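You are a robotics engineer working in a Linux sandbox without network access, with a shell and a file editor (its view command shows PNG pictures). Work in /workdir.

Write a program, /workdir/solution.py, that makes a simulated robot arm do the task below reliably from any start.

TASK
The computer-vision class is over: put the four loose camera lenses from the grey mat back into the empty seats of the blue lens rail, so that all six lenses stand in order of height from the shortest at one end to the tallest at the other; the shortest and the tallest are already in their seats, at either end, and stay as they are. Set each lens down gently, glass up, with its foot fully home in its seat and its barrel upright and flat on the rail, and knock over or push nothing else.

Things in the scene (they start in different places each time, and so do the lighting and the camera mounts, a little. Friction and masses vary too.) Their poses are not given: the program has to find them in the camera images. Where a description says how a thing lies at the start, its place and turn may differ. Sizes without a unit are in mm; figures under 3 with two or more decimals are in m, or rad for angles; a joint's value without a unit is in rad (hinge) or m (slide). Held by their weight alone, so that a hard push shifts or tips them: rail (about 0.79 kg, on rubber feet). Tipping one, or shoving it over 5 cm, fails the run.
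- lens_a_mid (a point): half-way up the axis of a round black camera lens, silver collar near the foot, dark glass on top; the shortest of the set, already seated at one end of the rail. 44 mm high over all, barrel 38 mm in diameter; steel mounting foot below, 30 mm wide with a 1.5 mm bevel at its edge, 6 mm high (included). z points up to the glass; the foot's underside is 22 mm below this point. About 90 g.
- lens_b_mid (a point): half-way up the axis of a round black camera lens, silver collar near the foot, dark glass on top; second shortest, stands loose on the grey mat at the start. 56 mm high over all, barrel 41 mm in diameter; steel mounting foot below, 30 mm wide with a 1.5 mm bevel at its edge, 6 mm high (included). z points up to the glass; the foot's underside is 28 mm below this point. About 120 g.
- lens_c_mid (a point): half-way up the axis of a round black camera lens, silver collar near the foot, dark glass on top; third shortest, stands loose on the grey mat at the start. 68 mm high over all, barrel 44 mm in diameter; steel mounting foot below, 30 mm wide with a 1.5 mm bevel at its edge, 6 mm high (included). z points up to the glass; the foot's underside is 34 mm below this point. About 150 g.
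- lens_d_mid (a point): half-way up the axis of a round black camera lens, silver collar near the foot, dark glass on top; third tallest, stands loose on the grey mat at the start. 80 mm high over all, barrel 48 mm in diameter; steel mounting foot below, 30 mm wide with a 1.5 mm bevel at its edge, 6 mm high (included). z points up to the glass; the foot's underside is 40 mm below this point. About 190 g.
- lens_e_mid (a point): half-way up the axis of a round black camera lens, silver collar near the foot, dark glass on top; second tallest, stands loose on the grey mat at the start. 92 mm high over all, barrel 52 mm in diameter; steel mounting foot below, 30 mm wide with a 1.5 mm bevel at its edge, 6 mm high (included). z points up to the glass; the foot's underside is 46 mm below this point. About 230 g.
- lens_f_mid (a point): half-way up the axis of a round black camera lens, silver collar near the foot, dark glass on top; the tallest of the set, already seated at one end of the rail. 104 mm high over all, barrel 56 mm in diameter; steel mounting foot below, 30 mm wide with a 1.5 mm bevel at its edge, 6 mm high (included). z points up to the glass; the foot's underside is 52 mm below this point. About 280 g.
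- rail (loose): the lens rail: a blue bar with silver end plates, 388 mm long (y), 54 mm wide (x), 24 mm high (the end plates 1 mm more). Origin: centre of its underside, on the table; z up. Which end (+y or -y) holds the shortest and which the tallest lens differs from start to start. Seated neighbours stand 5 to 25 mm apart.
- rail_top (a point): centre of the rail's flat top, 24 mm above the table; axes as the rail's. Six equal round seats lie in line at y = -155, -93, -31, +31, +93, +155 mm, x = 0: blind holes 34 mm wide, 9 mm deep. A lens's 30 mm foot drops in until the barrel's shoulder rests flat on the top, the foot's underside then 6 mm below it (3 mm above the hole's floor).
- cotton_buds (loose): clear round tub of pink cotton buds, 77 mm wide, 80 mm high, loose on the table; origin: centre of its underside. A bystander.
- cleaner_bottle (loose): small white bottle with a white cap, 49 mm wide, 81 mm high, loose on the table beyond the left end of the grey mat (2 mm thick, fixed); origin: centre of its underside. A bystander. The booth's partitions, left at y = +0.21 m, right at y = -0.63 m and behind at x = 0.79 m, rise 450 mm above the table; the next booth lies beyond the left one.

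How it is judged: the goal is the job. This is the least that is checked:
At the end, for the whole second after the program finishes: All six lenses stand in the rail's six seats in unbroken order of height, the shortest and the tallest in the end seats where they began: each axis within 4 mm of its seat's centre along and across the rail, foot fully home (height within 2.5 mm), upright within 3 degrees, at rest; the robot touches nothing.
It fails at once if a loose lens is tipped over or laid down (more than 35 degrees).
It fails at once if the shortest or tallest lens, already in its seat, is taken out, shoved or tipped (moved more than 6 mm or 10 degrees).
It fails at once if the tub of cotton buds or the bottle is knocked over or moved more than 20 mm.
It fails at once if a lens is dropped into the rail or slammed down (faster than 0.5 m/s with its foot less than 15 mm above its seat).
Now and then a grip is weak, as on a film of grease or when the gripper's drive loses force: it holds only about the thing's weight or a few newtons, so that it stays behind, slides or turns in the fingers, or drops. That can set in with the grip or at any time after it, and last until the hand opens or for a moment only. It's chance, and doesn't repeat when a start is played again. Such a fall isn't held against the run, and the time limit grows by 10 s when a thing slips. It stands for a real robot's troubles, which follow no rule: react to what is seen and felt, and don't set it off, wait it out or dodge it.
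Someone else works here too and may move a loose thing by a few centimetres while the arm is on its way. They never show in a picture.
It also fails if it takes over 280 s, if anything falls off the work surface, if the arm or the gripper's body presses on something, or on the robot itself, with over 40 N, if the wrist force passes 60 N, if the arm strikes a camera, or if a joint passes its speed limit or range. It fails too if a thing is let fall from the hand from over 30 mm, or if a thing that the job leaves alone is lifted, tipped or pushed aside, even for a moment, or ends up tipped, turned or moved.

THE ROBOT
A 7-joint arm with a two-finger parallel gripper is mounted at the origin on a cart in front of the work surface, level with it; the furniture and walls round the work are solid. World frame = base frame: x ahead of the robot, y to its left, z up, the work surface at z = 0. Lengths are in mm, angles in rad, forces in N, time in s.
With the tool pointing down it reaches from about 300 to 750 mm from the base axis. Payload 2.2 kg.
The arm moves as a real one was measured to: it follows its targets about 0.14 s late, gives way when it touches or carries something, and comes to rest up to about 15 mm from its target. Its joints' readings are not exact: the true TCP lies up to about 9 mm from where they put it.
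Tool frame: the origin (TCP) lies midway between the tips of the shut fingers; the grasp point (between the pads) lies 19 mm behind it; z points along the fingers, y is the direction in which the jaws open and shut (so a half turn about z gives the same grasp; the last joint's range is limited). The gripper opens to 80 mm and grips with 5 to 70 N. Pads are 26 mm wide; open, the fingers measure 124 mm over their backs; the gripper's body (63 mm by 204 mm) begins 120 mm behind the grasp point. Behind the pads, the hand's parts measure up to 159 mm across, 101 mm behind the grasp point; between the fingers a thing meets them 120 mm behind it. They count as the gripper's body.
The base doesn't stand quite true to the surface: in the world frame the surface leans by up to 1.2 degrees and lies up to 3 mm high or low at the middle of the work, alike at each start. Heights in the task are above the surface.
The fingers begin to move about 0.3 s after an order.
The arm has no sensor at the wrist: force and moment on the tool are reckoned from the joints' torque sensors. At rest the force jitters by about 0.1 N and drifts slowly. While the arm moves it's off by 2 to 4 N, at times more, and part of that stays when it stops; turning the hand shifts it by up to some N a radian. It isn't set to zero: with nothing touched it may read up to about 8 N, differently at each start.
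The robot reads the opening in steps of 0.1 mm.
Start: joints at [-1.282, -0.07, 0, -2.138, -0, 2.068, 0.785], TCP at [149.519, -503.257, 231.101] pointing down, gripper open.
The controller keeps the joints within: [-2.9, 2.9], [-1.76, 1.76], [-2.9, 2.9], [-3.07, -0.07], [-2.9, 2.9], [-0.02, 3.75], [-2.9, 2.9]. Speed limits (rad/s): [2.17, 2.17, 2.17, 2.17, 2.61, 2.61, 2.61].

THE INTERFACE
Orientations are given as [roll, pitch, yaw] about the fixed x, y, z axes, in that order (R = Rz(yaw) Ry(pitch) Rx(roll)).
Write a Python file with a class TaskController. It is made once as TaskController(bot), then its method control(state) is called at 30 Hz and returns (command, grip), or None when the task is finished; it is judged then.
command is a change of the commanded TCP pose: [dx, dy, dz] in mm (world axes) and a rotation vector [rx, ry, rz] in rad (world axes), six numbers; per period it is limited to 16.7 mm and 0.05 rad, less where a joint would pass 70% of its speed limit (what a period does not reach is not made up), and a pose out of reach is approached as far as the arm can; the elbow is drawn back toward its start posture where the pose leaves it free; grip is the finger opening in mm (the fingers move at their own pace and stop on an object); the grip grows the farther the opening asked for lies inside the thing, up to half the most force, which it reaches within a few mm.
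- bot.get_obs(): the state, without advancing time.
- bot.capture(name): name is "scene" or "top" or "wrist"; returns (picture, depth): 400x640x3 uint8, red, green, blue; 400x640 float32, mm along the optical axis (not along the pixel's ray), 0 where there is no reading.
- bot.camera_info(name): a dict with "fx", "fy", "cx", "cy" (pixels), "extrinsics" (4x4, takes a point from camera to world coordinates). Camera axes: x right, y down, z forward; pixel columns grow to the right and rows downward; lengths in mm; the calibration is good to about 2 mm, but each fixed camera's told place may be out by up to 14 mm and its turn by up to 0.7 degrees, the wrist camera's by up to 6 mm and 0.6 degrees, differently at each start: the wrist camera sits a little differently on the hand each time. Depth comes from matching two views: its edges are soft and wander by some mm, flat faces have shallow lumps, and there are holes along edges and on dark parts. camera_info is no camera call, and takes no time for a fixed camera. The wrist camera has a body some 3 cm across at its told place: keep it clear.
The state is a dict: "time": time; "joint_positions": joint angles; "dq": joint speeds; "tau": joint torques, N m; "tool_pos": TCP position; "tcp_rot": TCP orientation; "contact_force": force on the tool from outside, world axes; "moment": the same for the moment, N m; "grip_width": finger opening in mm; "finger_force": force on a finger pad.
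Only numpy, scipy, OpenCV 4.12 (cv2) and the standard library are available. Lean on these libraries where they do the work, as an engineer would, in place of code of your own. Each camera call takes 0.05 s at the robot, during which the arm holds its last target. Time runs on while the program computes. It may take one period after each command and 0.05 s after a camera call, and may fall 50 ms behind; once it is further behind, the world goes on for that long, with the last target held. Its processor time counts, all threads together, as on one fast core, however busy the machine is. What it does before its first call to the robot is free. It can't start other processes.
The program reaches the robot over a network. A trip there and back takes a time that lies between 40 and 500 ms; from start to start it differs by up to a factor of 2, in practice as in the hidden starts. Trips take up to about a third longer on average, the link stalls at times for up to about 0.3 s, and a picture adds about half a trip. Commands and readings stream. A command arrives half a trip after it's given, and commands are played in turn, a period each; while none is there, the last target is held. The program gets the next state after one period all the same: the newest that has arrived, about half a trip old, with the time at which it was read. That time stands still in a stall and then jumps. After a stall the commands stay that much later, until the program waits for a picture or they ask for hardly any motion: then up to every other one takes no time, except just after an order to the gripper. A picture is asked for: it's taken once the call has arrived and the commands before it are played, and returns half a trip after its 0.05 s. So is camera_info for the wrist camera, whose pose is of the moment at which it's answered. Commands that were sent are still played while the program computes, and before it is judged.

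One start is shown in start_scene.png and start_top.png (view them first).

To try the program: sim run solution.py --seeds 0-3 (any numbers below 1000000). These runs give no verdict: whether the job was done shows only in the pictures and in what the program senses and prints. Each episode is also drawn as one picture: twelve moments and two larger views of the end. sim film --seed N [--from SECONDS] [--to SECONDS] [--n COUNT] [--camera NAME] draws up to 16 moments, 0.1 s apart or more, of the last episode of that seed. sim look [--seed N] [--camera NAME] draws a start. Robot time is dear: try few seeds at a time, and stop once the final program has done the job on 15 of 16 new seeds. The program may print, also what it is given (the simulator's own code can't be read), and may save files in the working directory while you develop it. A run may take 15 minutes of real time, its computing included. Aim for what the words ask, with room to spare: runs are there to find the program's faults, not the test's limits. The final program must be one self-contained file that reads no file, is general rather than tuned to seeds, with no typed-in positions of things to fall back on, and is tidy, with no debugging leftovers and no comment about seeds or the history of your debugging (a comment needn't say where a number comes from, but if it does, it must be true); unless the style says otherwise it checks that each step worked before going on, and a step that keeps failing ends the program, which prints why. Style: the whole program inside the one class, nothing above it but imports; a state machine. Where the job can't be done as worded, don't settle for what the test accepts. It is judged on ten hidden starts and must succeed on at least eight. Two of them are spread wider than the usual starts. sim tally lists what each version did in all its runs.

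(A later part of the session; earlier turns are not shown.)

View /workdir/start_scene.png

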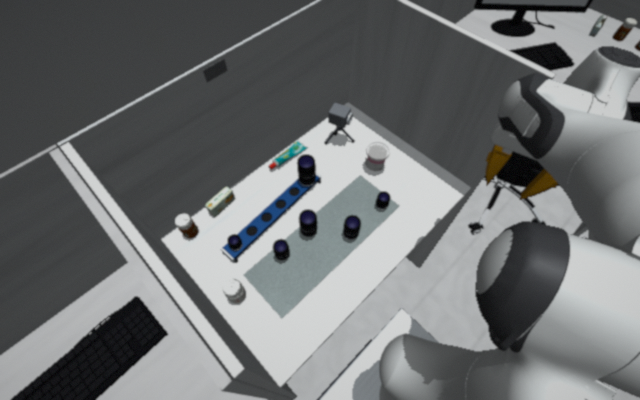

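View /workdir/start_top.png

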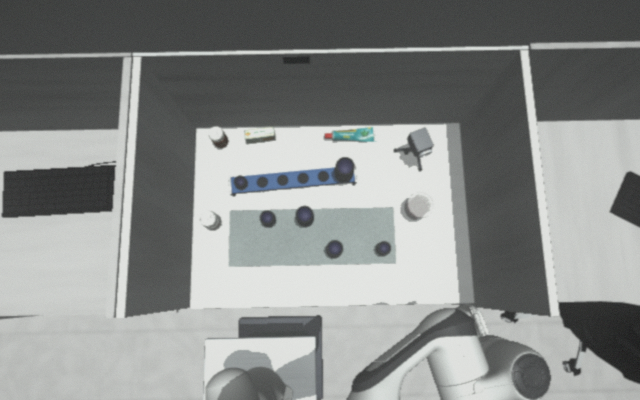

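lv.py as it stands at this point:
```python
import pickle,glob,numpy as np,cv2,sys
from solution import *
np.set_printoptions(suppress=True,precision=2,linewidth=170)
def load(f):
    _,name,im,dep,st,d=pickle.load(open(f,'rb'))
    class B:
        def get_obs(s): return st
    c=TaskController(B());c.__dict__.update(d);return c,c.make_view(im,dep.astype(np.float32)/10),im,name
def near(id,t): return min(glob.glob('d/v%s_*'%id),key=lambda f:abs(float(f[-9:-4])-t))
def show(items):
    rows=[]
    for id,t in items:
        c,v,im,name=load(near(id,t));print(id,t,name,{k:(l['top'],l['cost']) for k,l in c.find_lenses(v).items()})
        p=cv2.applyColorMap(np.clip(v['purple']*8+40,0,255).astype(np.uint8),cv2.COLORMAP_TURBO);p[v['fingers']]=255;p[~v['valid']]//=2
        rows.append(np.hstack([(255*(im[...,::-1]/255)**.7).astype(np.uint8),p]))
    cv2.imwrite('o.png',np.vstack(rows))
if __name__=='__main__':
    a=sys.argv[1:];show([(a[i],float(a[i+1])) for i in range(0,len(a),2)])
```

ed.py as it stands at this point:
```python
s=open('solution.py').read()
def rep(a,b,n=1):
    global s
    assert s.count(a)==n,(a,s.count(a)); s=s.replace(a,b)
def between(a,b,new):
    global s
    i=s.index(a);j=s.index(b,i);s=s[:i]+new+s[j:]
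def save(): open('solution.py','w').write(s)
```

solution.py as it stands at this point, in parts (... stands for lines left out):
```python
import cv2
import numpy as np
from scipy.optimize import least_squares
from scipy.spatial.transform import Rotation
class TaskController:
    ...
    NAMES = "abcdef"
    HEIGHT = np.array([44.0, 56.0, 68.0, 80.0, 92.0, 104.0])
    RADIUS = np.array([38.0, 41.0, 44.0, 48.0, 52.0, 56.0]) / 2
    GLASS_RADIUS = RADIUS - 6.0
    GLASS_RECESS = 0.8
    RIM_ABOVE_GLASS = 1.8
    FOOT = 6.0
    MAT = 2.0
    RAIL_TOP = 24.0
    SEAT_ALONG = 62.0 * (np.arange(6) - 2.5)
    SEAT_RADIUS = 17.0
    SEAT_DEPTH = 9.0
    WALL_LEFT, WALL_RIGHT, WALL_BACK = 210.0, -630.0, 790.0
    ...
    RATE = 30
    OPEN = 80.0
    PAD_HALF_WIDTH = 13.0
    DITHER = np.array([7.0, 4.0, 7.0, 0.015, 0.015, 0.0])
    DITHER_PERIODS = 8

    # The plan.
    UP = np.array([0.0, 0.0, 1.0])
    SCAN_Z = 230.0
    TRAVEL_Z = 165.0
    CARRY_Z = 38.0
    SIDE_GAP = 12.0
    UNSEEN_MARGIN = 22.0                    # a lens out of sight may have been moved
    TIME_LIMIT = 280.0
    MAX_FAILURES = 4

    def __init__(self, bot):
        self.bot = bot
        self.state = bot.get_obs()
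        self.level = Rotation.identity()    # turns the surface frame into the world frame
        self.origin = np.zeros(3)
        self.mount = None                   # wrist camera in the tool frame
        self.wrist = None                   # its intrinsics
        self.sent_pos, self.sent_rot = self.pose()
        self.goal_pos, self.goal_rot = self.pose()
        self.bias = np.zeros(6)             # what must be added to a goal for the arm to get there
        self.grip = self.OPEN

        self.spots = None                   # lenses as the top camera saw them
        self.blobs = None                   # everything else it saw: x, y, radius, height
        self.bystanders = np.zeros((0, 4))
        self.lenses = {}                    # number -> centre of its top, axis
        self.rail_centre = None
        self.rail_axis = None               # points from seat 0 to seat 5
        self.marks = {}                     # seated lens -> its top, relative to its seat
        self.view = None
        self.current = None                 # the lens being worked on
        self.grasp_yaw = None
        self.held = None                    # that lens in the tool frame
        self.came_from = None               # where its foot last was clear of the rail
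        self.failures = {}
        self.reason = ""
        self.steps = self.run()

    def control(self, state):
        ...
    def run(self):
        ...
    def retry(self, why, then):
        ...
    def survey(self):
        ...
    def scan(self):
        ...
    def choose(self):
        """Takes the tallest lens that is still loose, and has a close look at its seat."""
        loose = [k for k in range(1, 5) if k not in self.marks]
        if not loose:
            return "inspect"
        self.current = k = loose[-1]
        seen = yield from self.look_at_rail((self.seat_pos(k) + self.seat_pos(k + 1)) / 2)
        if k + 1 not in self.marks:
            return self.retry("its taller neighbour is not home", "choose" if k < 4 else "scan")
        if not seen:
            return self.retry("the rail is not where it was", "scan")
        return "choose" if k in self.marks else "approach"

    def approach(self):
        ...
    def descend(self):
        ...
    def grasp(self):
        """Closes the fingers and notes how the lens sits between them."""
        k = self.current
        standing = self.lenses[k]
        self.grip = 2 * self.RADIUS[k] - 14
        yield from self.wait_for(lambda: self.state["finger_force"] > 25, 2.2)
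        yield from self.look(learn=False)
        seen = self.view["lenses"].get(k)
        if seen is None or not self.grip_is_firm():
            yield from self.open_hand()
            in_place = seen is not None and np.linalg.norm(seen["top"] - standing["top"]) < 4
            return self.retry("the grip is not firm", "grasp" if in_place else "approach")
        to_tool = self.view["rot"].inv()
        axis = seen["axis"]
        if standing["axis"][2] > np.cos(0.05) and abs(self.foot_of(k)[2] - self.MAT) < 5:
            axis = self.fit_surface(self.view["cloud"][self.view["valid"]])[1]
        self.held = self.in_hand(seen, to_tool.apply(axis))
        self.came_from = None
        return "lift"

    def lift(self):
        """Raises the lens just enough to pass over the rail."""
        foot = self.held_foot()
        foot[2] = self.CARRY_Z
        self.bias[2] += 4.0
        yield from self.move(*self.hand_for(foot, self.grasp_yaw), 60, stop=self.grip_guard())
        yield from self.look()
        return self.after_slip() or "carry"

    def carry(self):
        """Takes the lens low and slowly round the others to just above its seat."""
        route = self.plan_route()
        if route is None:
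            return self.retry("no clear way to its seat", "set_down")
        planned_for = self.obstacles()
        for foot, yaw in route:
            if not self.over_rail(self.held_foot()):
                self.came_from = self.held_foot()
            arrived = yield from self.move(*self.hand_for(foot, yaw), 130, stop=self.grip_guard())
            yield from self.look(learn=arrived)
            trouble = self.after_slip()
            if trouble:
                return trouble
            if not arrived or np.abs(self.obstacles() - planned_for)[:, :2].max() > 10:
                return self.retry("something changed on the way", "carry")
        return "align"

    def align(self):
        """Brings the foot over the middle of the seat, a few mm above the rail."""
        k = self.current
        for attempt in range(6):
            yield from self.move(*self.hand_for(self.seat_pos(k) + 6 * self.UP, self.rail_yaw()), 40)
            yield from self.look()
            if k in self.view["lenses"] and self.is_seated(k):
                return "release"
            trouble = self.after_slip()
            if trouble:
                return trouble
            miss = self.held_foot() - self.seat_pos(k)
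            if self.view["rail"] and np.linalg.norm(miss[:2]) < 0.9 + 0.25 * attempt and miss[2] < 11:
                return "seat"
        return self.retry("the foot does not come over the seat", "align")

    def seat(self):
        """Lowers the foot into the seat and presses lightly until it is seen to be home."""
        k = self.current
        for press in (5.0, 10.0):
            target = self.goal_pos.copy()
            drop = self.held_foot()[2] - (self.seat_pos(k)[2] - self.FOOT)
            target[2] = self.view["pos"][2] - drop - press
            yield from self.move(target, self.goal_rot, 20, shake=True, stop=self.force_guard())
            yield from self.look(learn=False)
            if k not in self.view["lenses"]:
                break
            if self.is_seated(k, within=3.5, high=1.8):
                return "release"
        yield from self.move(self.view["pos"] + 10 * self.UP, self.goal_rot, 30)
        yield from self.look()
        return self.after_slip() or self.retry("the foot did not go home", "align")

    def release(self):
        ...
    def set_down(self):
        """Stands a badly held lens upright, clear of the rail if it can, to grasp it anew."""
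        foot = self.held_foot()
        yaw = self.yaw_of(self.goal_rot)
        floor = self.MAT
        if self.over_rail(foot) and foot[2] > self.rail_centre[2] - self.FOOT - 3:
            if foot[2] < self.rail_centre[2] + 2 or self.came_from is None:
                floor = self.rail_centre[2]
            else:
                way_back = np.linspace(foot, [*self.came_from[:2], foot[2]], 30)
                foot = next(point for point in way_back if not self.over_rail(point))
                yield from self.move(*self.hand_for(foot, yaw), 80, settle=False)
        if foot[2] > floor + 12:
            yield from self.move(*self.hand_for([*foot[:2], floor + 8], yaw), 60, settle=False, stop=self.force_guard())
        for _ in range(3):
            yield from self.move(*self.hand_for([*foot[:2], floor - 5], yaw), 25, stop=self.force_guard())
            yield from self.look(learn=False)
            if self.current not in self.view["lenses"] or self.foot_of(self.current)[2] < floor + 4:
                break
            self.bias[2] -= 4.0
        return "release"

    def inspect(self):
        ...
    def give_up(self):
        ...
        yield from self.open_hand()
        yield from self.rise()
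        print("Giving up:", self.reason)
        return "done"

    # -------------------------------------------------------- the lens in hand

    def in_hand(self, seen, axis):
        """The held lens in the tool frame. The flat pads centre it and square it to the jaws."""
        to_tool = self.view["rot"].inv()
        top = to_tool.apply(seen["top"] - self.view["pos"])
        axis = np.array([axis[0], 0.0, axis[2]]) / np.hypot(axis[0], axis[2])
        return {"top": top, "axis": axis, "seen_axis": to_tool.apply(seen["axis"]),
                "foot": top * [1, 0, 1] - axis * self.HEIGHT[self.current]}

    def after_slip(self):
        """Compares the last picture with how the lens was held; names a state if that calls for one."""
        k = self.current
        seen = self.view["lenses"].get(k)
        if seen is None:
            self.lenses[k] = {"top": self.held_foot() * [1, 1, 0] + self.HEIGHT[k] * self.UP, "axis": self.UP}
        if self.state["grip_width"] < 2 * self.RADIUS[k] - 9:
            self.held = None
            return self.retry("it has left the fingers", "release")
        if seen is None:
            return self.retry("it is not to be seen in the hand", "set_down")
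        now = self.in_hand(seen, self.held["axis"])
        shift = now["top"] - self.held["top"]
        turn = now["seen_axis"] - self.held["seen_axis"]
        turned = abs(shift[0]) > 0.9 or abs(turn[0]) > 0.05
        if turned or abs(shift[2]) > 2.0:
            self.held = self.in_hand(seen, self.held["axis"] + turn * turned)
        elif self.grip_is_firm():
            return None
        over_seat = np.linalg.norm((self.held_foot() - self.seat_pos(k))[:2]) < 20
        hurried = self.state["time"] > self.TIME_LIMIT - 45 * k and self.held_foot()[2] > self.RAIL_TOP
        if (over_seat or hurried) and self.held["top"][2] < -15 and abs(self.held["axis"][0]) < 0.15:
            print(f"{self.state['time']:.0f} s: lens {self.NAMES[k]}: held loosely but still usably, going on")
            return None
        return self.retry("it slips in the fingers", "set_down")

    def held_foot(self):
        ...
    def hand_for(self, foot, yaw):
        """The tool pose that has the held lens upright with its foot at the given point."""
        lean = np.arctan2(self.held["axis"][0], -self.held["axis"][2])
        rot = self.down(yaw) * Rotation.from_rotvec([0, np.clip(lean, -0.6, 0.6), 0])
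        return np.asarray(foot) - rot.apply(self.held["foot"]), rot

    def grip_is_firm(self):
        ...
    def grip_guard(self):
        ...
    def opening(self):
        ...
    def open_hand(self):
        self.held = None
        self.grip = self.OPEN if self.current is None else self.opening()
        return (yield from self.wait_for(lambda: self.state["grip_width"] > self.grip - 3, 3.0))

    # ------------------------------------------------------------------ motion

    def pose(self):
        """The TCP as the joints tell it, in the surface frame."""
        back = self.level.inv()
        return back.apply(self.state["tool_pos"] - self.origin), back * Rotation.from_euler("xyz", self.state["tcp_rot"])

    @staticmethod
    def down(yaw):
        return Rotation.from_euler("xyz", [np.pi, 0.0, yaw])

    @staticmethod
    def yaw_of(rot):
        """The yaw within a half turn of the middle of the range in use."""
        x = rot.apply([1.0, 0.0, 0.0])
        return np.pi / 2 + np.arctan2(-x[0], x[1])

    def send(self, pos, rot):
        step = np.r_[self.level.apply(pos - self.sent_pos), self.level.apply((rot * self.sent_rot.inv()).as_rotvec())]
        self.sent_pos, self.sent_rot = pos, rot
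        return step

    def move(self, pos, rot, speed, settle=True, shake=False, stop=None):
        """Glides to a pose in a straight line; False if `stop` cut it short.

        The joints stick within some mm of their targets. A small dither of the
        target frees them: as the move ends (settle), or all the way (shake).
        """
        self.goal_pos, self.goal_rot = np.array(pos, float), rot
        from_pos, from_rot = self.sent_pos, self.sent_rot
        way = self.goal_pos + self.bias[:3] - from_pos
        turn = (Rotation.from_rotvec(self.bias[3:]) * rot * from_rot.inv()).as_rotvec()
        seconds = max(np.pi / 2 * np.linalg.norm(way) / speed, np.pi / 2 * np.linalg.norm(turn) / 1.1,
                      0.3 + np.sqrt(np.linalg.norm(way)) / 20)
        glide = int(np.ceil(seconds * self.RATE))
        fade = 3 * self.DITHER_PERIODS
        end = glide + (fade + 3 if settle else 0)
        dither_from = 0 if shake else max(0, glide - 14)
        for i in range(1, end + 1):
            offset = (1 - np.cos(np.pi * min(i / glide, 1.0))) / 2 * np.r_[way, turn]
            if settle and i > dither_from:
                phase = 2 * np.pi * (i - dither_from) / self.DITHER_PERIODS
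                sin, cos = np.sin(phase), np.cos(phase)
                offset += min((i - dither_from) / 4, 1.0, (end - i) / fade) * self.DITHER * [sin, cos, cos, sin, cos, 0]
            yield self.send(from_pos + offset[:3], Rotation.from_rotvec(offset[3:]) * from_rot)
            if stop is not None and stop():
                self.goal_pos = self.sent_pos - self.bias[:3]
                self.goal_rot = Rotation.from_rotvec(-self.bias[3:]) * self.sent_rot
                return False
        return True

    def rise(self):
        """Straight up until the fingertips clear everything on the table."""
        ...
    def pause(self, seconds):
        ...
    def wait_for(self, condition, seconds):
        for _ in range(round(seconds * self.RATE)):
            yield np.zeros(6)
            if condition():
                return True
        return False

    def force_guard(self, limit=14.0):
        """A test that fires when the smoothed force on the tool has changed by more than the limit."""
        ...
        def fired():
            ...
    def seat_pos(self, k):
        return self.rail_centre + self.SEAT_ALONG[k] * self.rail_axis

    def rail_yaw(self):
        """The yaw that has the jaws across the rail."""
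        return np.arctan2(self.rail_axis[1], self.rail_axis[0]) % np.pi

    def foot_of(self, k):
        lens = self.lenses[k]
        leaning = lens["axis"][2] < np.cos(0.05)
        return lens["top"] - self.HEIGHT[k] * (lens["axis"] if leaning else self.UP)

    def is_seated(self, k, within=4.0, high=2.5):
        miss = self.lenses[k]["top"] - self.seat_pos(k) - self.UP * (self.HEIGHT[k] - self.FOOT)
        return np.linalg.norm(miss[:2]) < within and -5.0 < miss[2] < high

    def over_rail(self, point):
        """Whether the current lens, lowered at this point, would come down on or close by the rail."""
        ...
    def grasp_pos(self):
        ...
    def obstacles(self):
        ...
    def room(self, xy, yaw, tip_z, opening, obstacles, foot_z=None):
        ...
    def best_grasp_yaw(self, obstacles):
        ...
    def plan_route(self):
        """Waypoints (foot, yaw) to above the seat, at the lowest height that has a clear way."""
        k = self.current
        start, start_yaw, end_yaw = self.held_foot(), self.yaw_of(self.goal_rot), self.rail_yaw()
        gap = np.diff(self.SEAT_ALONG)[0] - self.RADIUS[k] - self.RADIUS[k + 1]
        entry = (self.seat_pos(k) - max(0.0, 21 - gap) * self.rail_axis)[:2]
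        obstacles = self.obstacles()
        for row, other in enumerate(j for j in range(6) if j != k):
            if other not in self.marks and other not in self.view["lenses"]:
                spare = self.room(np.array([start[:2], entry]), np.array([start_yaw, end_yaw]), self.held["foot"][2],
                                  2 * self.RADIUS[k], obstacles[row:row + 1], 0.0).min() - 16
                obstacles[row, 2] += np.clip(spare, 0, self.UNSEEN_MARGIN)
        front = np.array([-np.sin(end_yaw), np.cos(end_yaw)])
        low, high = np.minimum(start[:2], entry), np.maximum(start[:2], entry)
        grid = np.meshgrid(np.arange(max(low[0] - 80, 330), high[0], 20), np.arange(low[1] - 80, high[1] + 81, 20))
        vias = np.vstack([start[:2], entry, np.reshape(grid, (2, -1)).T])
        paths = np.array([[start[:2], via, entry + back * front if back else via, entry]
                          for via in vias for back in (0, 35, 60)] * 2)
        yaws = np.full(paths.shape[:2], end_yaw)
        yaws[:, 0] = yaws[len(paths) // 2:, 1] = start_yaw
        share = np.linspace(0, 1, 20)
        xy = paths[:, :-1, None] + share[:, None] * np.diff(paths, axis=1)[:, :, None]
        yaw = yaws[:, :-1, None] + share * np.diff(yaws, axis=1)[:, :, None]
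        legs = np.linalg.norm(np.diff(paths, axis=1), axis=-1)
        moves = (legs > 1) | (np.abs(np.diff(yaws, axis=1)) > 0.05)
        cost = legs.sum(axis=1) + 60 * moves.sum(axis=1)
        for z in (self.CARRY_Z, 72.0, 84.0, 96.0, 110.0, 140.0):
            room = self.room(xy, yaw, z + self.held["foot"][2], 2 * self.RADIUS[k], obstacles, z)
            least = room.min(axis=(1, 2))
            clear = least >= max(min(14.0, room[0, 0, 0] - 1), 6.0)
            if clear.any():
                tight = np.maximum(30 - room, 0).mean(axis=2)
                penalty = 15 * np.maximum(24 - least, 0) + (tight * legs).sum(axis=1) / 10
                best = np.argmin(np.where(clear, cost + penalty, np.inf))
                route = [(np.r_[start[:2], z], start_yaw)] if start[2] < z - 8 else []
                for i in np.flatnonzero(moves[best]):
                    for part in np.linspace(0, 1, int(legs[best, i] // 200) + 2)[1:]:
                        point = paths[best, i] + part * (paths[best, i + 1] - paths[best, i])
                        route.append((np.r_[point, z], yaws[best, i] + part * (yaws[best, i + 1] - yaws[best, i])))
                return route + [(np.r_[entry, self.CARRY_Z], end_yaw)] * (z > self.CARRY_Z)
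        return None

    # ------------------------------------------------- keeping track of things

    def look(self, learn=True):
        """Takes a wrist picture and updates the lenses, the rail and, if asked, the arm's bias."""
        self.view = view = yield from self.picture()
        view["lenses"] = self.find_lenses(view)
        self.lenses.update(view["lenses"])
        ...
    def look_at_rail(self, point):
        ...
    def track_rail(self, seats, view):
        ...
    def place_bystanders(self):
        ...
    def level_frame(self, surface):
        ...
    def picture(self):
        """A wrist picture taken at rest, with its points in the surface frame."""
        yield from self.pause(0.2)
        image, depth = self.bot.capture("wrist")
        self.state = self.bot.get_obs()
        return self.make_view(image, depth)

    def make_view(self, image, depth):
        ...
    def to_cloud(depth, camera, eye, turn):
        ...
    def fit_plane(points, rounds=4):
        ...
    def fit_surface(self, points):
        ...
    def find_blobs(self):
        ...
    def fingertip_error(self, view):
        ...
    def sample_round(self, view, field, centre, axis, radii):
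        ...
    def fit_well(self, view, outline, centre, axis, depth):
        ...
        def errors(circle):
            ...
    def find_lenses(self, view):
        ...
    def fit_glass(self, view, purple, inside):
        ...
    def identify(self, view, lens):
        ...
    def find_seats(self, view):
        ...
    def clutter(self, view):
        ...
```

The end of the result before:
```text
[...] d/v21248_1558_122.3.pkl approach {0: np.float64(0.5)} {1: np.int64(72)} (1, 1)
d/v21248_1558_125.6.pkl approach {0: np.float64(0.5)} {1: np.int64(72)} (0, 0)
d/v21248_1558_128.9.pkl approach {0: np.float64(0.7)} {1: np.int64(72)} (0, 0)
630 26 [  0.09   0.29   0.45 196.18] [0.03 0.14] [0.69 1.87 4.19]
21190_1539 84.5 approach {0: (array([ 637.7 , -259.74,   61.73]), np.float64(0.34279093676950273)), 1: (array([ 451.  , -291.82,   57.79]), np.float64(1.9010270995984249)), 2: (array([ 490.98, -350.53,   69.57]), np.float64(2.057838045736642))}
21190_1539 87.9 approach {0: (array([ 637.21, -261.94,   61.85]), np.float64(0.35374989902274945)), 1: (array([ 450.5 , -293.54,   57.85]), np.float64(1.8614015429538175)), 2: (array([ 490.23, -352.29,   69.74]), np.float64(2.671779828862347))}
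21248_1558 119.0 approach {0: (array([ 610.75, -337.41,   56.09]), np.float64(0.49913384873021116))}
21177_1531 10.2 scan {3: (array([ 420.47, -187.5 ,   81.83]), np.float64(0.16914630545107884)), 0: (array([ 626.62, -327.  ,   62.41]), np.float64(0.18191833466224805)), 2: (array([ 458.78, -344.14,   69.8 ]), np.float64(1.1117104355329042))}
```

```bash
cd /workdir; mkdir -p d/old; mv d/r* d/v* d/old/; cat > inj.py <<'E'
Dev=TaskController
class TaskController(Dev):
    def __init__(s,bot):
        Dev.__init__(s,bot);s.plan=dict(PLAN);s.n=0;s.last=None;s.on=None
    def control(s,st):
        if s.on and s.on[0]=='grease': st=dict(st,grip_width=s.on[2],finger_force=35.)
        r=Dev.control(s,st)
        if r is None: return r
        key=(s.name,s.current);s.n=s.n+1 if key==s.last else 0;s.last=key
        if key in s.plan and s.n>=s.plan[key][1]:
            kind=s.plan.pop(key)[0];s.P('INJECT',kind)
            if kind=='rail': s.rail_centre=s.rail_centre+[18,24,0]
            else: s.on=[kind,0,st['grip_width']]
        if s.on:
            s.on[1]+=1
            if s.grip>2*s.RADIUS[s.current] or (s.on[0]=='drop' and s.on[1]>14): s.on=None
            else: return r[0],2*s.RADIUS[s.current]+(0.6 if s.on[0]=='grease' else 4)
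        return r
E
mk(){ (cat solution.py devtail.py; echo "PLAN=$2"; cat inj.py) > $1; }
mk i1.py "{('lift',4):('grease',0),('align',3):('drop',0),('choose',2):('rail',0)}"
mk i2.py "{('align',4):('grease',0),('carry',2):('drop',30)}"
mk i3.py "{('carry',4):('grease',25),('lift',2):('drop',30)}"
sim run i1.py --seeds 9; sim run i2.py --seeds 11; sim run i3.py --seeds 8
```

```text
seed 9: ran (179.77 s, 1.88 s of it while the program computed)
  peaks (forces smoothed over 0.04 s; joint_speed as a share of its limit): {'wrist_N': 10.71, 'joint_speed': 0.38}
  printed:
    id 21576_1761
    29 s: lens e: it slips in the fingers
    83 s: lens d: it slips in the fingers
    105 s: lens d: it slips in the fingers
    135 s: lens d: the foot did not go home
    147 s: lens d: the foot did not go home
    162 s: lens d: the foot did not go home
    174 s: lens d: the foot did not go home
    Giving up: lens d: the foot did not go home (4 times)
seed 9 drawn, picture: /workdir/pics/film_20_9.png
1 run
seed 11: ran (175.81 s, 1.48 s of it while the program computed)
  peaks (forces smoothed over 0.04 s; joint_speed as a share of its limit): {'wrist_N': 7.06, 'joint_speed': 0.37}
  printed:
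    id 21824_1784
    43 s: lens e: it slips in the fingers
    129 s: lens c: it has left the fingers
    135 s: lens c: not where it was
    143 s: lens c: a lens is not to be seen standing
    152 s: lens c: a lens is not to be seen standing
    163 s: lens c: a lens is not to be seen standing
    174 s: lens c: a lens is not to be seen standing
    Giving up: lens c: a lens is not to be seen standing (4 times)
seed 11 drawn, picture: /workdir/pics/film_21_11.png
1 run
seed 8: ran (172.06 s, 2.01 s of it while the program computed)
  peaks (forces smoothed over 0.04 s; joint_speed as a share of its limit): {'wrist_N': 8.94, 'joint_speed': 0.39}; upsets: ['lens_b was moved 16 mm at 62.9 s']
  printed:
    id 22051_1805
    31 s: lens e: it slips in the fingers
    103 s: lens c: it slips in the fingers
    171 s: all six lenses are home, in order of height
seed 8 drawn, picture: /workdir/pics/film_22_8.png
1 run
```

```bash
cd /workdir; awk '$1>78' d/r21576_1761.txt | cut -c1-210|head -60; echo; awk '($1>38&&$1<70)||($1>124&&$1<140)' d/r21824_1784.txt | cut -c1-210; echo;  awk '($1>27&&$1<40)||($1>100&&$1<110)' d/r22051_1805.txt | cut -c1-210; python3 lv.py 21576_1761 83 21576_1761 104 21576_1761 128 21824_1784 129 21824_1784 134;  sim film --seed 11 --from 127 --to 130 --n 12 --camera wrist
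```

View /workdir/o.png

```text
79.1   err [ 1.4  0.2 -5. ] [0.3 0.5 0.2] L 3 S 0 drail [0. 0. 0.] tool [  0.9  -0.1 -43.5] ax [-1.  -0.1] miss [-163.6   15.7    8.3] w45.6 f35 b [-0.9 -2.1  9. ]
79.1 == carry 3
79.1 route [462.5 -58.   33. ] [(array([ 602.5, -102.7,   38. ]), 95), (array([626.8, -82.7,  38. ]), 95)]
82.5   err [-4.5  0.   4.5] [-0.3 -0.1 -0.6] L 43 S 2 drail [ 0.  -1.4 -0.4] tool [  0.8  -0.  -38.8] ax [-1.4  0. ] miss [-28.1 -27.8  18.3] w44.9 f35 b [-0.9 -2.1  9. ]
82.5 RETRY it slips in the fingers set_down
82.5 == set_down 3
86.5   err [-3.  -0.4  4.6] [-0.1 -0.1 -0.1] L 3 S 1 drail [-0.3  0.5  0. ] tool [  0.8  -0.  -38.8] ax [-1.5 -0.1] miss [-63.5 -18.  -22.7] w44.9 f35 b [-0.9 -2.1  9. ]
86.5 == release 3
89.2 == approach 3
90.3   err [1.7 0.1 2.5] [-0.4 -0.5 -0.2] L 43 S 3 drail [ 0.7 -0.7  0.2] tool [-0.8 -1.5 87.9] ax [-0.4  0.4] w80.0 f0 b [-0.9 -2.1  9. ]
90.3 == descend 3
92.9   err [-1.1 -1.2  6.4] [-0.3 -0.3 -0.3] L 43 S 3 drail [-0.3  0.5 -0.2] tool [ 1.8  0.7 21.6] ax [-0.9  0.7] w72.0 f0 b [ 0.1 -1.   3.2]
96.0   err [-0.6 -0.4  2.2] [-0.2 -0.1 -0.2] L 3 S 2 drail [-0.4  0.3 -0.2] tool [  0.8   0.1 -42.5] ax [-1.4 -0.1] w72.0 f0 b [ 0.6 -0.6  1.2]
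96.0 == grasp 3
97.7   err [-0.6 -0.4  2.2] [-0.2 -0.1 -0.2] L 3 S 1 drail [-0.2 -0.1  0. ] tool [  0.8  -0.1 -42.5] ax [-1.6 -0. ] w44.9 f35 b [ 0.6 -0.6  1.2]
97.7 == lift 3
100.5   err [ 2.1  0.2 -4.9] [ 0.2  0.3 -0.1] L 43 S 1 drail [ 0.3 -0.2  0.2] tool [  0.8  -0.1 -42.5] ax [-1.5 -0.2] miss [-61.8 -17.5   8.8] w44.9 f35 b [-1.3 -0.8  9.6]
100.5 == carry 3
100.5 route [564.2 -92.2  33.1] [(array([626.7, -83.7,  38. ]), 95)]
103.0   err [-4.8 -0.2  4.9] [ 0.4 -0.1  0.9] L 43 S 0 drail [-0.  -0.9 -0.3] tool [  0.7  -0.2 -42.4] ax [-1.2 -0.2] miss [-4.  -8.  18.9] w44.9 f35 b [ 3.  -0.6  5.2]
103.0 == align 3
103.0 INJECT drop
105.3   err [1.6 0.5 5.5] [ 0.3 -0.2  0.4] L 43 S 1 drail [ 0.3  0.4 -0.2] tool [ 13.4   0.9 -25.9] ax [15.6  3.8] miss [ 1.5  0.3 11.7] w44.2 f35 b [ 1.6 -1.1  0.2]
105.3 RETRY it slips in the fingers set_down
105.3 == set_down 3
107.9   err [-5.2 -1.3  4.2] [-1.1  0.7 -0.6] L 43 S 1 drail [-1.   0.  -0.5] tool [ 13.6   0.9 -25.8] ax [15.8  4.2] miss [ -2.3 -13.1  -0.4] w44.2 f35 b [ 1.6 -1.1  0.2]
107.9 == release 3
110.1 == approach 3
111.3   err [ 8.2  6.5 -5.1] [0.9 0.3 0. ] L 43 S 2 drail [-0.9 -8.   2.3] tool [10.1 -0.2 60.5] ax [18.5 12.9] w80.0 f0 b [ 1.6 -1.1  0.2]
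111.3 == descend 3
114.2   err [ 1.4 -1.2 -3.2] [ 0.  -0.1  0.2] L 43 S 2 drail [ 2.3  7.6 -1.8] tool [16.4  7.2 13.1] ax [17.7 12.6] w72.0 f0 b [ 0.3 -0.   3.1]
116.4   err [ 0.5 -1.1 -0.3] [-0.2  0.   0.3] L 43 S 2 drail [-0.   0.1  0. ] tool [ 9.3  5.3 14.6] ax [17.4 12.3] w72.0 f0 b [-0.2  1.   3.4]
119.3   err [-1.1 -0.2  1.8] [-0.2 -0.   0.1] L 43 S 1 drail [-0.4  0.4 -0.3] tool [  8.6   6.3 -41. ] ax [16.9 12.2] w72.0 f0 b [0.8 1.2 1.8]
119.3 == grasp 3
121.0   err [-1.1 -0.3  1.8] [-0.2 -0.   0. ] L 43 S 1 drail [-0.   0.1  0.1] tool [  8.2   3.6 -41.3] ax [16.5  9.4] w48.2 f31 b [0.8 1.2 1.8]
121.0 == lift 3
123.4   err [-3.6  0.5  0.1] [-1.2  0.5 -0.7] L 43 S 1 drail [-0.8  0.  -0.3] tool [  7.9   3.6 -41.3] ax [15.7  9.6] miss [ -0.5 -11.1  14.7] w48.2 f31 b [4.1 0.7 5.7]
123.4 == carry 3
123.4 route [624.8 -86.1  38.2] [(array([626. , -83.9,  38. ]), 94)]
125.4   err [ 1.3  0.1 -0.3] [-0.5  0.3 -0.4] L 43 S 1 drail [-0.1 -0.2 -0.1] tool [  7.9   3.7 -41.3] ax [15.7  9.6] miss [ 1.9 -9.1 14.4] w48.2 f31 b [2.9 0.7 5.9]
125.4 == align 3
127.6   err [ 0.8 -0.1 -0.6] [-0.1  0.1 -0. ] L 43 S 1 drail [-0.   0.1  0.2] tool [  7.8   3.7 -41.3] ax [15.7  9.7] miss [ 0.7 -0.3  5.2] w48.2 f31 b [2.2 0.8 6.5]
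127.6 == seat 3
130.5   err [1.4 0.7 7.5] [ 0.3 -0.1 -0.1] L 43 S 1 drail [-0.   0.1 -0.1] tool [  7.8   3.8 -41.5] ax [15.5 10.1] miss [ 1.5  0.7 -3.4] w48.4 f32 b [2.2 0.8 6.5]
132.5   err [ 1.6  0.7 12.3] [ 0.4 -0.1 -0.1] L 43 S 0 drail [-0.  -0.8 -0.3] tool [  7.9   3.8 -41.5] ax [15.6 10. ] miss [ 1.8  1.6 -3.5] w48.4 f32 b [2.2 0.8 6.5]
135.4   err [ 3.   0.8 -2.9] [ 0.6 -0.2  0.2] L 43 S 0 drail [0.2 0.1 0.2] tool [  7.8   3.7 -41.3] ax [15.7  9.7] miss [4.6 2.5 3.4] w48.2 f31 b [-0.5  0.   9.1]
135.4 RETRY the foot did not go home align
135.4 == align 3
137.4   err [ 2.1  0.7 -1.5] [ 0.5 -0.1 -0. ] L 43 S 1 drail [-0.2  0.6  0.2] tool [  7.8   3.7 -41.3] ax [15.8  9.9] miss [2.3 0.4 4.3] w48.2 f31 b [-2.4 -0.6 10.5]
139.4   err [ 0.3 -0.1 -0.1] [ 0.4 -0.1  0. ] L 43 S 1 drail [0.  0.1 0. ] tool [  7.8   3.7 -41.3] ax [15.5  9.8] miss [0.4 0.  5.9] w48.2 f31 b [-2.7 -0.5 10.5]
139.4 == seat 3
142.4   err [-2.2  0.4  8.5] [ 0.1 -0.2 -0.1] L 43 S 1 drail [ 0.   0.1 -0.1] tool [  7.9   3.7 -41.4] ax [15.3  9.7] miss [-2.1  0.2 -2.4] w48.3 f31 b [-2.7 -0.5 10.5]
144.5   err [-2.1  0.6 13.3] [ 0.1 -0.2 -0.1] L 43 S 1 drail [-0.  0. -0.] tool [  7.9   3.8 -41.5] ax [15.6 10. ] miss [-2.   0.3 -2.6] w48.3 f32 b [-2.7 -0.5 10.5]
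147.4   err [-0.2  0.4  0.2] [ 0.3 -0.1  0.1] L 43 S 1 drail [ 0.1 -0.2  0.1] tool [  7.8   3.7 -41.3] ax [15.6  9.7] miss [-2.3  1.   7.4] w48.2 f31 b [-2.5 -0.9 10.4]
147.4 RETRY the foot did not go home align
147.4 == align 3
149.5   err [-1.8  0.4  2.5] [ 0.2 -0.2  0. ] L 43 S 1 drail [-0.  -0.1  0. ] tool [  7.8   3.7 -41.3] ax [15.5 10. ] miss [-1.6  0.6  8.5] w48.2 f31 b [-0.9 -1.2  8.1]
151.5   err [-1.6  0.1  2.1] [ 0.1 -0.1  0. ] L 43 S 1 drail [ 0.  0. -0.] tool [  7.8   3.7 -41.3] ax [15.3  9.7] miss [-1.5  0.1  8.1] w48.2 f31 b [ 0.5 -1.3  6.3]
153.6   err [-1.1  0.   1.1] [ 0.  -0.1  0. ] L 43 S 1 drail [ 0.  -0.   0.1] tool [  7.8   3.7 -41.3] ax [15.6  9.8] miss [-1.   0.1  7. ] w48.2 f31 b [ 1.5 -1.3  5.3]
153.6 == seat 3

40.6   err [-0.  -0.9 -0.3] [ 0.4 -0.1  0.9] L 54 S 2 drail [ 0.1 -0.3 -0.4] tool [  1.5  -0.9 -43.6] ax [-0.5 -0.2] miss [ -0.2 -14.9  14.3] w49.6 f35 b [ 3.7 -1.6  5.3]
40.6 == align 4
40.6 INJECT grease
43.1   err [ 2.3 -0.1  3.2] [ 0.4 -0.2  0.4] L 54 S 0 drail [ 0.1 -0.1  0. ] tool [ 10.4  -1.3 -31.4] ax [11.4 -0.4] miss [2.3 0.4 9.2] w52.6 f0 b [ 1.7 -1.5  2.5]
43.1 RETRY it slips in the fingers set_down
43.1 == set_down 4
45.8   err [-1.2 -2.   0.6] [-1.2  0.4 -0.7] L 54 S 1 drail [-0.5 -0.7 -0.3] tool [ 29.   -3.3 -28.6] ax [23.7 -2.4] miss [ -0.1 -12.3  -4.2] w52.6 f0 b [ 1.7 -1.5  2.5]
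45.8 == release 4
48.2 == approach 4
49.8   err [ 6.2  1.8 -4.5] [ 0.9  0.2 -0.1] L 514 S 2 drail [ 0.5 -8.5  1. ] tool [-10.9  -5.2  48. ] ax [14.8 -3.4] w80.0 f0 b [ 1.7 -1.5  2.5]
49.8 == descend 4
52.8   err [ 1.7 -0.7 -0.7] [ 0.  -0.1 -0.7] L 54 S 2 drail [ 0.6  8.7 -0.5] tool [14.8 -4.3 14.7] ax [13.5 -3.2] w76.0 f0 b [ 0.1 -0.9  3.1]
55.3   err [ 1.1 -0.8 -1. ] [-0.2 -0.   0. ] L 54 S 2 drail [0.  0.  0.1] tool [ 7.  -2.6 14. ] ax [13.5 -3.1] w76.0 f0 b [-0.8 -0.1  4. ]
58.6   err [-1.7 -0.7  2.1] [-0.3 -0.   0.1] L 54 S 0 drail [-0.8  0.8 -0.3] tool [  7.8  -0.7 -42. ] ax [13.1 -3.3] w76.0 f0 b [0.7 0.5 2.1]
58.6 == grasp 4
60.6   err [-1.5 -0.8  2.2] [-0.3 -0.1  0.1] L 54 S 0 drail [-0. -0. -0.] tool [  7.8  -1.7 -41.8] ax [13.2 -2.7] w50.1 f34 b [0.7 0.5 2.1]
60.6 == lift 4
63.1   err [-0.9 -0.2 -2.4] [-0.9  0.6 -0.2] L 54 S 0 drail [-0.2 -1.6 -0.5] tool [  7.8  -1.7 -41.8] ax [13.  -2.6] miss [ -4.6 -11.4  12.8] w50.1 f34 b [1.5 0.7 8.3]
63.1 == carry 4
63.1 route [ 641.3 -103.7   35.6] [(array([ 644.1, -105.2,   38. ]), 82)]
65.3   err [-0.7  0.5  0.9] [-0.4  0.3 -0.2] L 54 S 0 drail [ 0.  -0.1 -0.1] tool [  7.8  -1.7 -41.8] ax [13.2 -2.7] miss [ -2.8 -12.6  16.1] w50.1 f34 b [2.1 0.2 7.4]
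65.3 == align 4
67.9   err [-0.9 -0.3  1.1] [-0.  -0.   0.3] L 54 S 1 drail [-0.1  0.7  0.3] tool [  7.8  -1.7 -41.8] ax [13.  -2.6] miss [-0.8 -1.1  6.8] w50.1 f34 b [2.9 0.5 6.4]
126.3   err [ 2.1 -0.9 -3.6] [ 0.3  0.1 -0.2] L 2 S 0 drail [0. 0. 0.] tool [  0.2  -1.  -43.3] ax [-0.4  0.3] miss [-148.8 -131.5   11.9] w41.5 f35 b [-2.5 -2.   8.4]
126.3 == carry 2
126.3 route [ 477.2 -345.3   34.4] [(array([ 625.3, -218.8,   38. ]), 82)]
127.3 INJECT drop
129.3   err [-4.5  3.3  6.9] [ 0.7 -1.   0.9] L 3 S 2 drail [ 2.6  0.2 -0.5]  miss [-21.3 -13.3  22.6] w30.0 f0 b [-2.5 -2.   8.4]
129.3 RETRY it has left the fingers release
129.3 == release 2
131.9 == approach 2
133.2   err [-0.9 -2.4  3.5] [ 0.  -0.6  0.8] L 30 S 2 drail [-0.5 -1.7  0.9]  w80.0 f0 b [-2.5 -2.   8.4]
134.8   err [-0.7 -1.2  3.1] [-0.5 -0.4 -0.5] L 30 S 2 drail [-0.3 -0.4 -0.3]  w80.0 f0 b [-2.5 -2.   8.4]
134.8 RETRY not where it was scan
134.8 == scan 2
137.6     5 [655.4 -31.5 123.4] r0.1 c0.9
137.6     1 [427.2 -55.5  58.3] r0.4 c0.3
137.6     3 [ 637.1 -153.3   99.4] r0.7 c0.1
139.4     5 [655.  -32.2 122.9] r0.1 c0.8
139.4     1 [426.5 -56.8  58.3] r0.2 c0.6
139.4     4 [648.1 -93.  111. ] r0.2 c0.4
139.4     3 [ 636.5 -154.1   99. ] r0.3 c0.3

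28.3   err [ 0.7  0.1 -6.6] [0.1 0.8 0.1] L 4 S 1 drail [-0.2  0.6 -0. ] tool [  0.8  -0.5 -43.9] ax [-0.5 -0.1] miss [-122.1   53.1    4.5] w49.6 f35 b [ 0.1  1.  10.6]
28.3 == carry 4
28.3 route [485.9 -24.9  31.4] [(array([ 545.9, -110.9,   38. ]), 94), (array([608.9, -90.9,  38. ]), 94)]
29.2 INJECT grease
31.3   err [-1.7  3.2  9.9] [-0.3 -0.4 -0.9] L 54 S 2 drail [-0.3 -0.6 -1. ] tool [4.3 5.7 3.1] ax [-1.5  0.8] miss [-63.1 -29.5  22.1] w52.6 f0 b [ 1.6 -1.8  1.6]
31.3 RETRY it slips in the fingers set_down
31.3 == set_down 4
33.6   err [1.  0.9 0.9] [ 0.2 -0.2 -0. ] L 54 S 2 drail [0.  0.1 0. ] tool [2.7 3.9 0.1] ax [-1.5  0.3] miss [-61.7 -23.7 -28. ] w52.6 f0 b [ 1.6 -1.8  1.6]
33.6 == release 4
35.7 == approach 4
36.9   err [ 0.5 -1.4 -3.3] [-0.7 -0.4 -0.5] L 54 S 4 drail [ 0.6 -1.  -0.2] tool [ 1.2 -0.3 68.8] ax [-0.9  0.1] w80.0 f0 b [ 1.6 -1.8  1.6]
36.9 == descend 4
100.7   err [0.3 0.4 1.1] [-0.1 -0.1 -0.6] L 12 S 0 drail [0. 0. 0.] tool [  0.5  -0.5 -44. ] ax [-0.6  0.2] w41.5 f35 b [-0.7 -2.7  1.6]
100.7 == lift 2
101.7 INJECT drop
103.2   err [ 3.3 -3.1 -3.4] [ 0.2 -0.4 -0. ] L 12 S 0 drail [0. 0. 0.] tool [-0.5 -0.3 -7.9] ax [-1.1  0.7] miss [-156.3 -141.1   13.7] w40.1 f35 b [-3.6  0.1  8.7]
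103.2 RETRY it slips in the fingers set_down
103.2 == set_down 2
105.3   err [-0.5  0.9  4.2] [ 0.2 -0.   0.5] L 12 S 0 drail [0. 0. 0.] tool [-0.5 -0.3 -7.9] ax [-1.5  0.7] miss [-156.6 -140.5  -22.4] w40.1 f35 b [-3.6  0.1  8.7]
105.3 == release 2
107.6 == approach 2
108.9   err [-1.6  3.1  2.2] [-0.3 -0.2  0.5] L 102 S 2 drail [-0.2 -1.2  0. ] tool [-4.6  0.9 98.1] ax [-0.7 -0. ] w80.0 f0 b [-3.6  0.1  8.7]
108.9 == descend 2
21576_1761 83.0 carry {4: (array([620.41, -14.63, 110.01]), np.float64(1.2431150692419148)), 3: (array([ 597.86, -102.54,  117.88]), np.float64(1.379860040364347))}
21576_1761 104.0 carry {4: (array([621.07, -14.46, 109.62]), np.float64(1.5497967626939326)), 3: (array([621.55, -84.22, 122.96]), np.float64(1.4777370267683212))}
21576_1761 128.0 align {4: (array([620.65, -14.59, 108.93]), np.float64(1.4818473960924632)), 3: (array([629.75, -75.2 , 108.73]), np.float64(1.3044619665626922))}
21824_1784 129.0 carry {3: (array([ 636.17, -153.02,   95.28]), np.float64(1.2950504052999714))}
21824_1784 134.0 approach {3: (array([ 635.9 , -154.48,   96.39]), np.float64(1.1527961355852043)), 0: (array([ 609.82, -336.19,   60.87]), np.float64(0.18040053925125746))}
picture: /workdir/pics/part_0_11.png
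```

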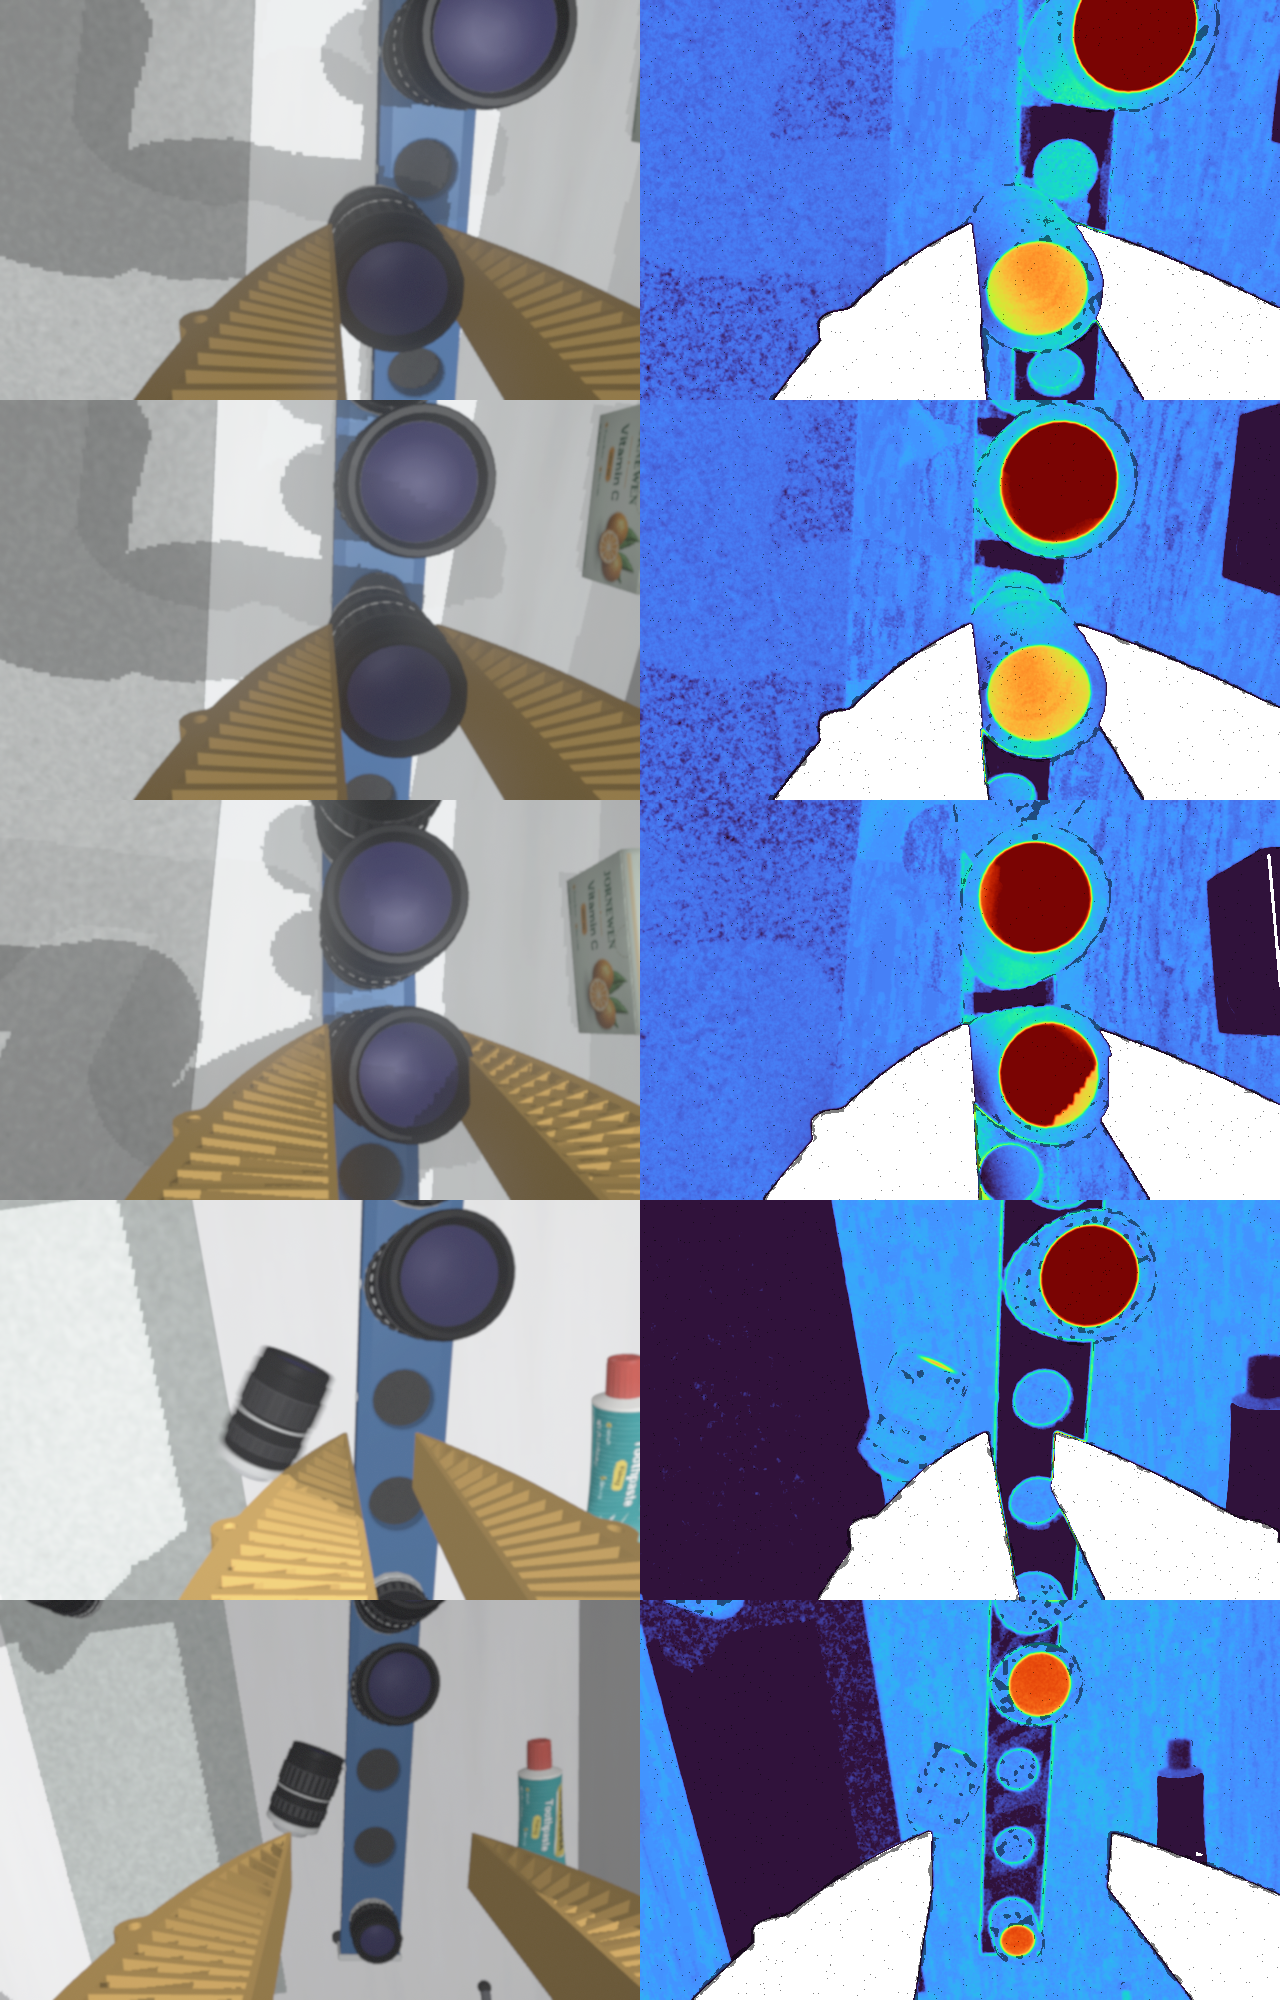

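```bash
cd /workdir; python3 - <<'E'
from ed import *
rep("    CARRY_Z = 38.0\n","    CARRY_Z = 56.0                          # of the foot: a lens that slides out stands clear of the fingertips\n")
rep("        self.came_from = None               # where its foot last was clear of the rail\n","        self.trail = []                     # where it has been carried: foot, yaw\n")
rep("        self.grip = self.OPEN\n\n        self.spots","        self.grip = self.OPEN\n        self.settled = True\n\n        self.spots")
rep("        self.goal_pos, self.goal_rot = np.array(pos, float), rot\n","        self.goal_pos, self.goal_rot = np.array(pos, float), rot\n        self.settled = False\n")
rep("""                return False
        return True

    def rise""","""                return False
        self.settled = settle
        return True

    def rise""")
rep("yield from self.pause(0.2)\n        image","yield from self.pause(0.15 if self.settled else 0.45)\n        image")
between('        to_tool = self.view["rot"].inv()\n        axis = seen','        return "lift"','''        axis = seen["axis"]
        on_rail = self.over_rail(seen["top"])
        if not self.leans(standing) and not self.leans(seen):
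            axis = self.fit_surface(self.view["cloud"][self.view["valid"]])[1]
        self.held = self.in_hand(seen, self.view["rot"].inv().apply(axis))
        if not on_rail:
            self.trail = []
''')
rep('''        on_rail = self.over_rail(seen["top"])
''','')
rep("        if not on_rail:\n            self.trail",'        if not self.over_rail(seen["top"]):\n            self.trail')
rep('''        self.current = k = loose[-1]
''','''        self.current = k = loose[-1]
        self.trail = []
''')
rep('''            if not self.over_rail(self.held_foot()):
                self.came_from = self.held_foot()
''','''            self.trail.append((self.held_foot(), self.hand_yaw()))
''')
rep('''                return self.retry("something changed on the way", "carry")
''','''                return self.retry("something changed on the way", "carry")
        self.trail.append((self.held_foot(), self.hand_yaw()))
''')
rep('''        return self.after_slip() or self.retry("the foot did not go home", "align")''',
'''        why = "the foot did not go home"
        return self.after_slip() or self.retry(why, "set_down" if self.failures.get((k, why)) == 1 else "align")''')
between('        foot = self.held_foot()\n        yaw = self.yaw_of(self.goal_rot)\n        floor','        if foot[2] > floor + 12','''        foot, yaw = self.held_foot(), self.hand_yaw()
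        if foot[2] > self.rail_centre[2] + 2:
            for foot, yaw in self.way_back():
                yield from self.move(*self.hand_for(foot, yaw), 80, settle=False)
        on_rail = self.over_rail(foot) and foot[2] > self.rail_centre[2] - self.FOOT - 3
        floor = self.rail_centre[2] if on_rail else self.MAT
''')
between('    def in_hand','    def after_slip','''    def in_hand(self, seen, axis):
        """The held lens in the tool frame, given its axis there."""
        to_tool = self.view["rot"].inv()
        top = to_tool.apply(seen["top"] - self.view["pos"])
        centred = np.array([1.0, abs(axis[1]) > 0.04, 1.0])     # a slight skew does not survive the pads
        axis = axis * centred / np.linalg.norm(axis * centred)
        return {"top": top, "axis": axis, "seen_axis": to_tool.apply(seen["axis"]),
                "foot": top * centred - axis * self.HEIGHT[self.current]}

''')
rep('turned = abs(shift[0]) > 0.9 or abs(turn[0]) > 0.05','turned = np.linalg.norm(shift[:2]) > 0.9 or np.linalg.norm(turn) > 0.06')
rep('self.held["top"][2] < -15 and abs(self.held["axis"][0]) < 0.15:','self.held["top"][2] < -22 and self.grip_is_straight():')
rep(" and self.grip_is_straight():",' and np.linalg.norm(self.held["axis"][:2]) < 0.3:')
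between('        lean = np.arctan2(self.held','        return np.asarray(foot) - rot','''        lean = Rotation.align_vectors([-self.UP], [self.held["axis"]])[0].as_rotvec()
        rot = self.down(yaw) * Rotation.from_rotvec(np.clip(lean, -0.5, 0.5))
''')
between('    @staticmethod\n    def yaw_of','    def send','''    def hand_yaw(self):
        """The yaw the hand is sent to, within a half turn of the middle of the range in use."""
        x = self.goal_rot.apply([1.0, 0.0, 0.0])
        return np.pi / 2 + np.arctan2(-x[0], x[1])

''')
rep("self.yaw_of(self.goal_rot)","self.hand_yaw()")
between('    def foot_of','    def is_seated','''    @staticmethod
    def leans(lens):
        return lens["axis"][2] < np.cos(0.06)

    def foot_of(self, k):
        lens = self.lenses[k]
        return lens["top"] - self.HEIGHT[k] * (lens["axis"] if self.leans(lens) else self.UP)

''')
rep('''    # ------------------------------------------------- keeping track''','''    def way_back(self):
        """Waypoints back along the trail to the nearest place where the lens can be stood on the table."""
        obstacles = self.obstacles()
        places = [np.r_[foot, yaw] for foot, yaw in [(self.held_foot(), self.hand_yaw())] + self.trail[::-1]]
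        way = []
        for here, there in zip(places, places[1:]):
            for place in np.linspace(here, there, 25):
                room = self.room(place[:2], np.array(place[3]), self.held["foot"][2], self.opening(), obstacles, 0.0)
                if room > 8 and not self.over_rail(place[:3]):
                    return way + [(place[:3], place[3])] * bool(np.linalg.norm(place - places[0]) > 1)
            way.append((there[:3], there[3]))
        return way

    # ------------------------------------------------- keeping track''')
rep('"""Raises the lens just enough to pass over the rail."""','"""Raises the lens enough to pass over the rail, and checks that it came along."""')
rep("self.grasp_yaw), 60, stop","self.grasp_yaw), 70, stop")
rep("self.seat_pos(k) + 6 * self.UP, self.rail_yaw()), 40)","self.seat_pos(k) + 6 * self.UP, self.rail_yaw()), 50)")
rep("if start[2] < z - 8 else []","if start[2] < z - (16 if z == self.CARRY_Z else 8) else []")
save()
s=open('inj.py').read().replace("s.on[1]>14","s.on[1]>11").replace("else 4)","else 2)");open('inj.py','w').write(s)
E
mk(){ (cat solution.py devtail.py; echo "PLAN=$2"; cat inj.py) > $1; }
mk i1.py "{('align',3):('drop',0),('choose',2):('rail',0)}"
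mk i2.py "{('carry',4):('drop',12),('carry',2):('drop',18)}"
mv d/r* d/v* d/old; sim run i1.py --seeds 9; sim run i2.py --seeds 11
```

```text
seed 9: ran (166.6 s, 1.89 s of it while the program computed)
  peaks (forces smoothed over 0.04 s; joint_speed as a share of its limit): {'wrist_N': 12.5, 'joint_speed': 0.37}; upsets: ['lens_b was moved 22 mm at 100.8 s']
  printed:
    id 22354_1891
    70 s: lens d: it slips in the fingers
    165 s: all six lenses are home, in order of height
seed 9 drawn, picture: /workdir/pics/film_23_9.png
1 run
seed 11: ran (200.32 s, 1.68 s of it while the program computed)
  peaks (forces smoothed over 0.04 s; joint_speed as a share of its limit): {'wrist_N': 5.0, 'joint_speed': 0.42}
  printed:
    id 22595_1915
    33 s: lens e: it slips in the fingers
    54 s: lens e: it has left the fingers
    145 s: lens c: it has left the fingers
    155 s: lens c: not where it was
    164 s: lens c: a lens is not to be seen standing
    174 s: lens c: a lens is not to be seen standing
    186 s: lens c: a lens is not to be seen standing
    199 s: lens c: a lens is not to be seen standing
    Giving up: lens c: a lens is not to be seen standing (4 times)
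seed 11 drawn, picture: /workdir/pics/film_24_11.png
1 run
```

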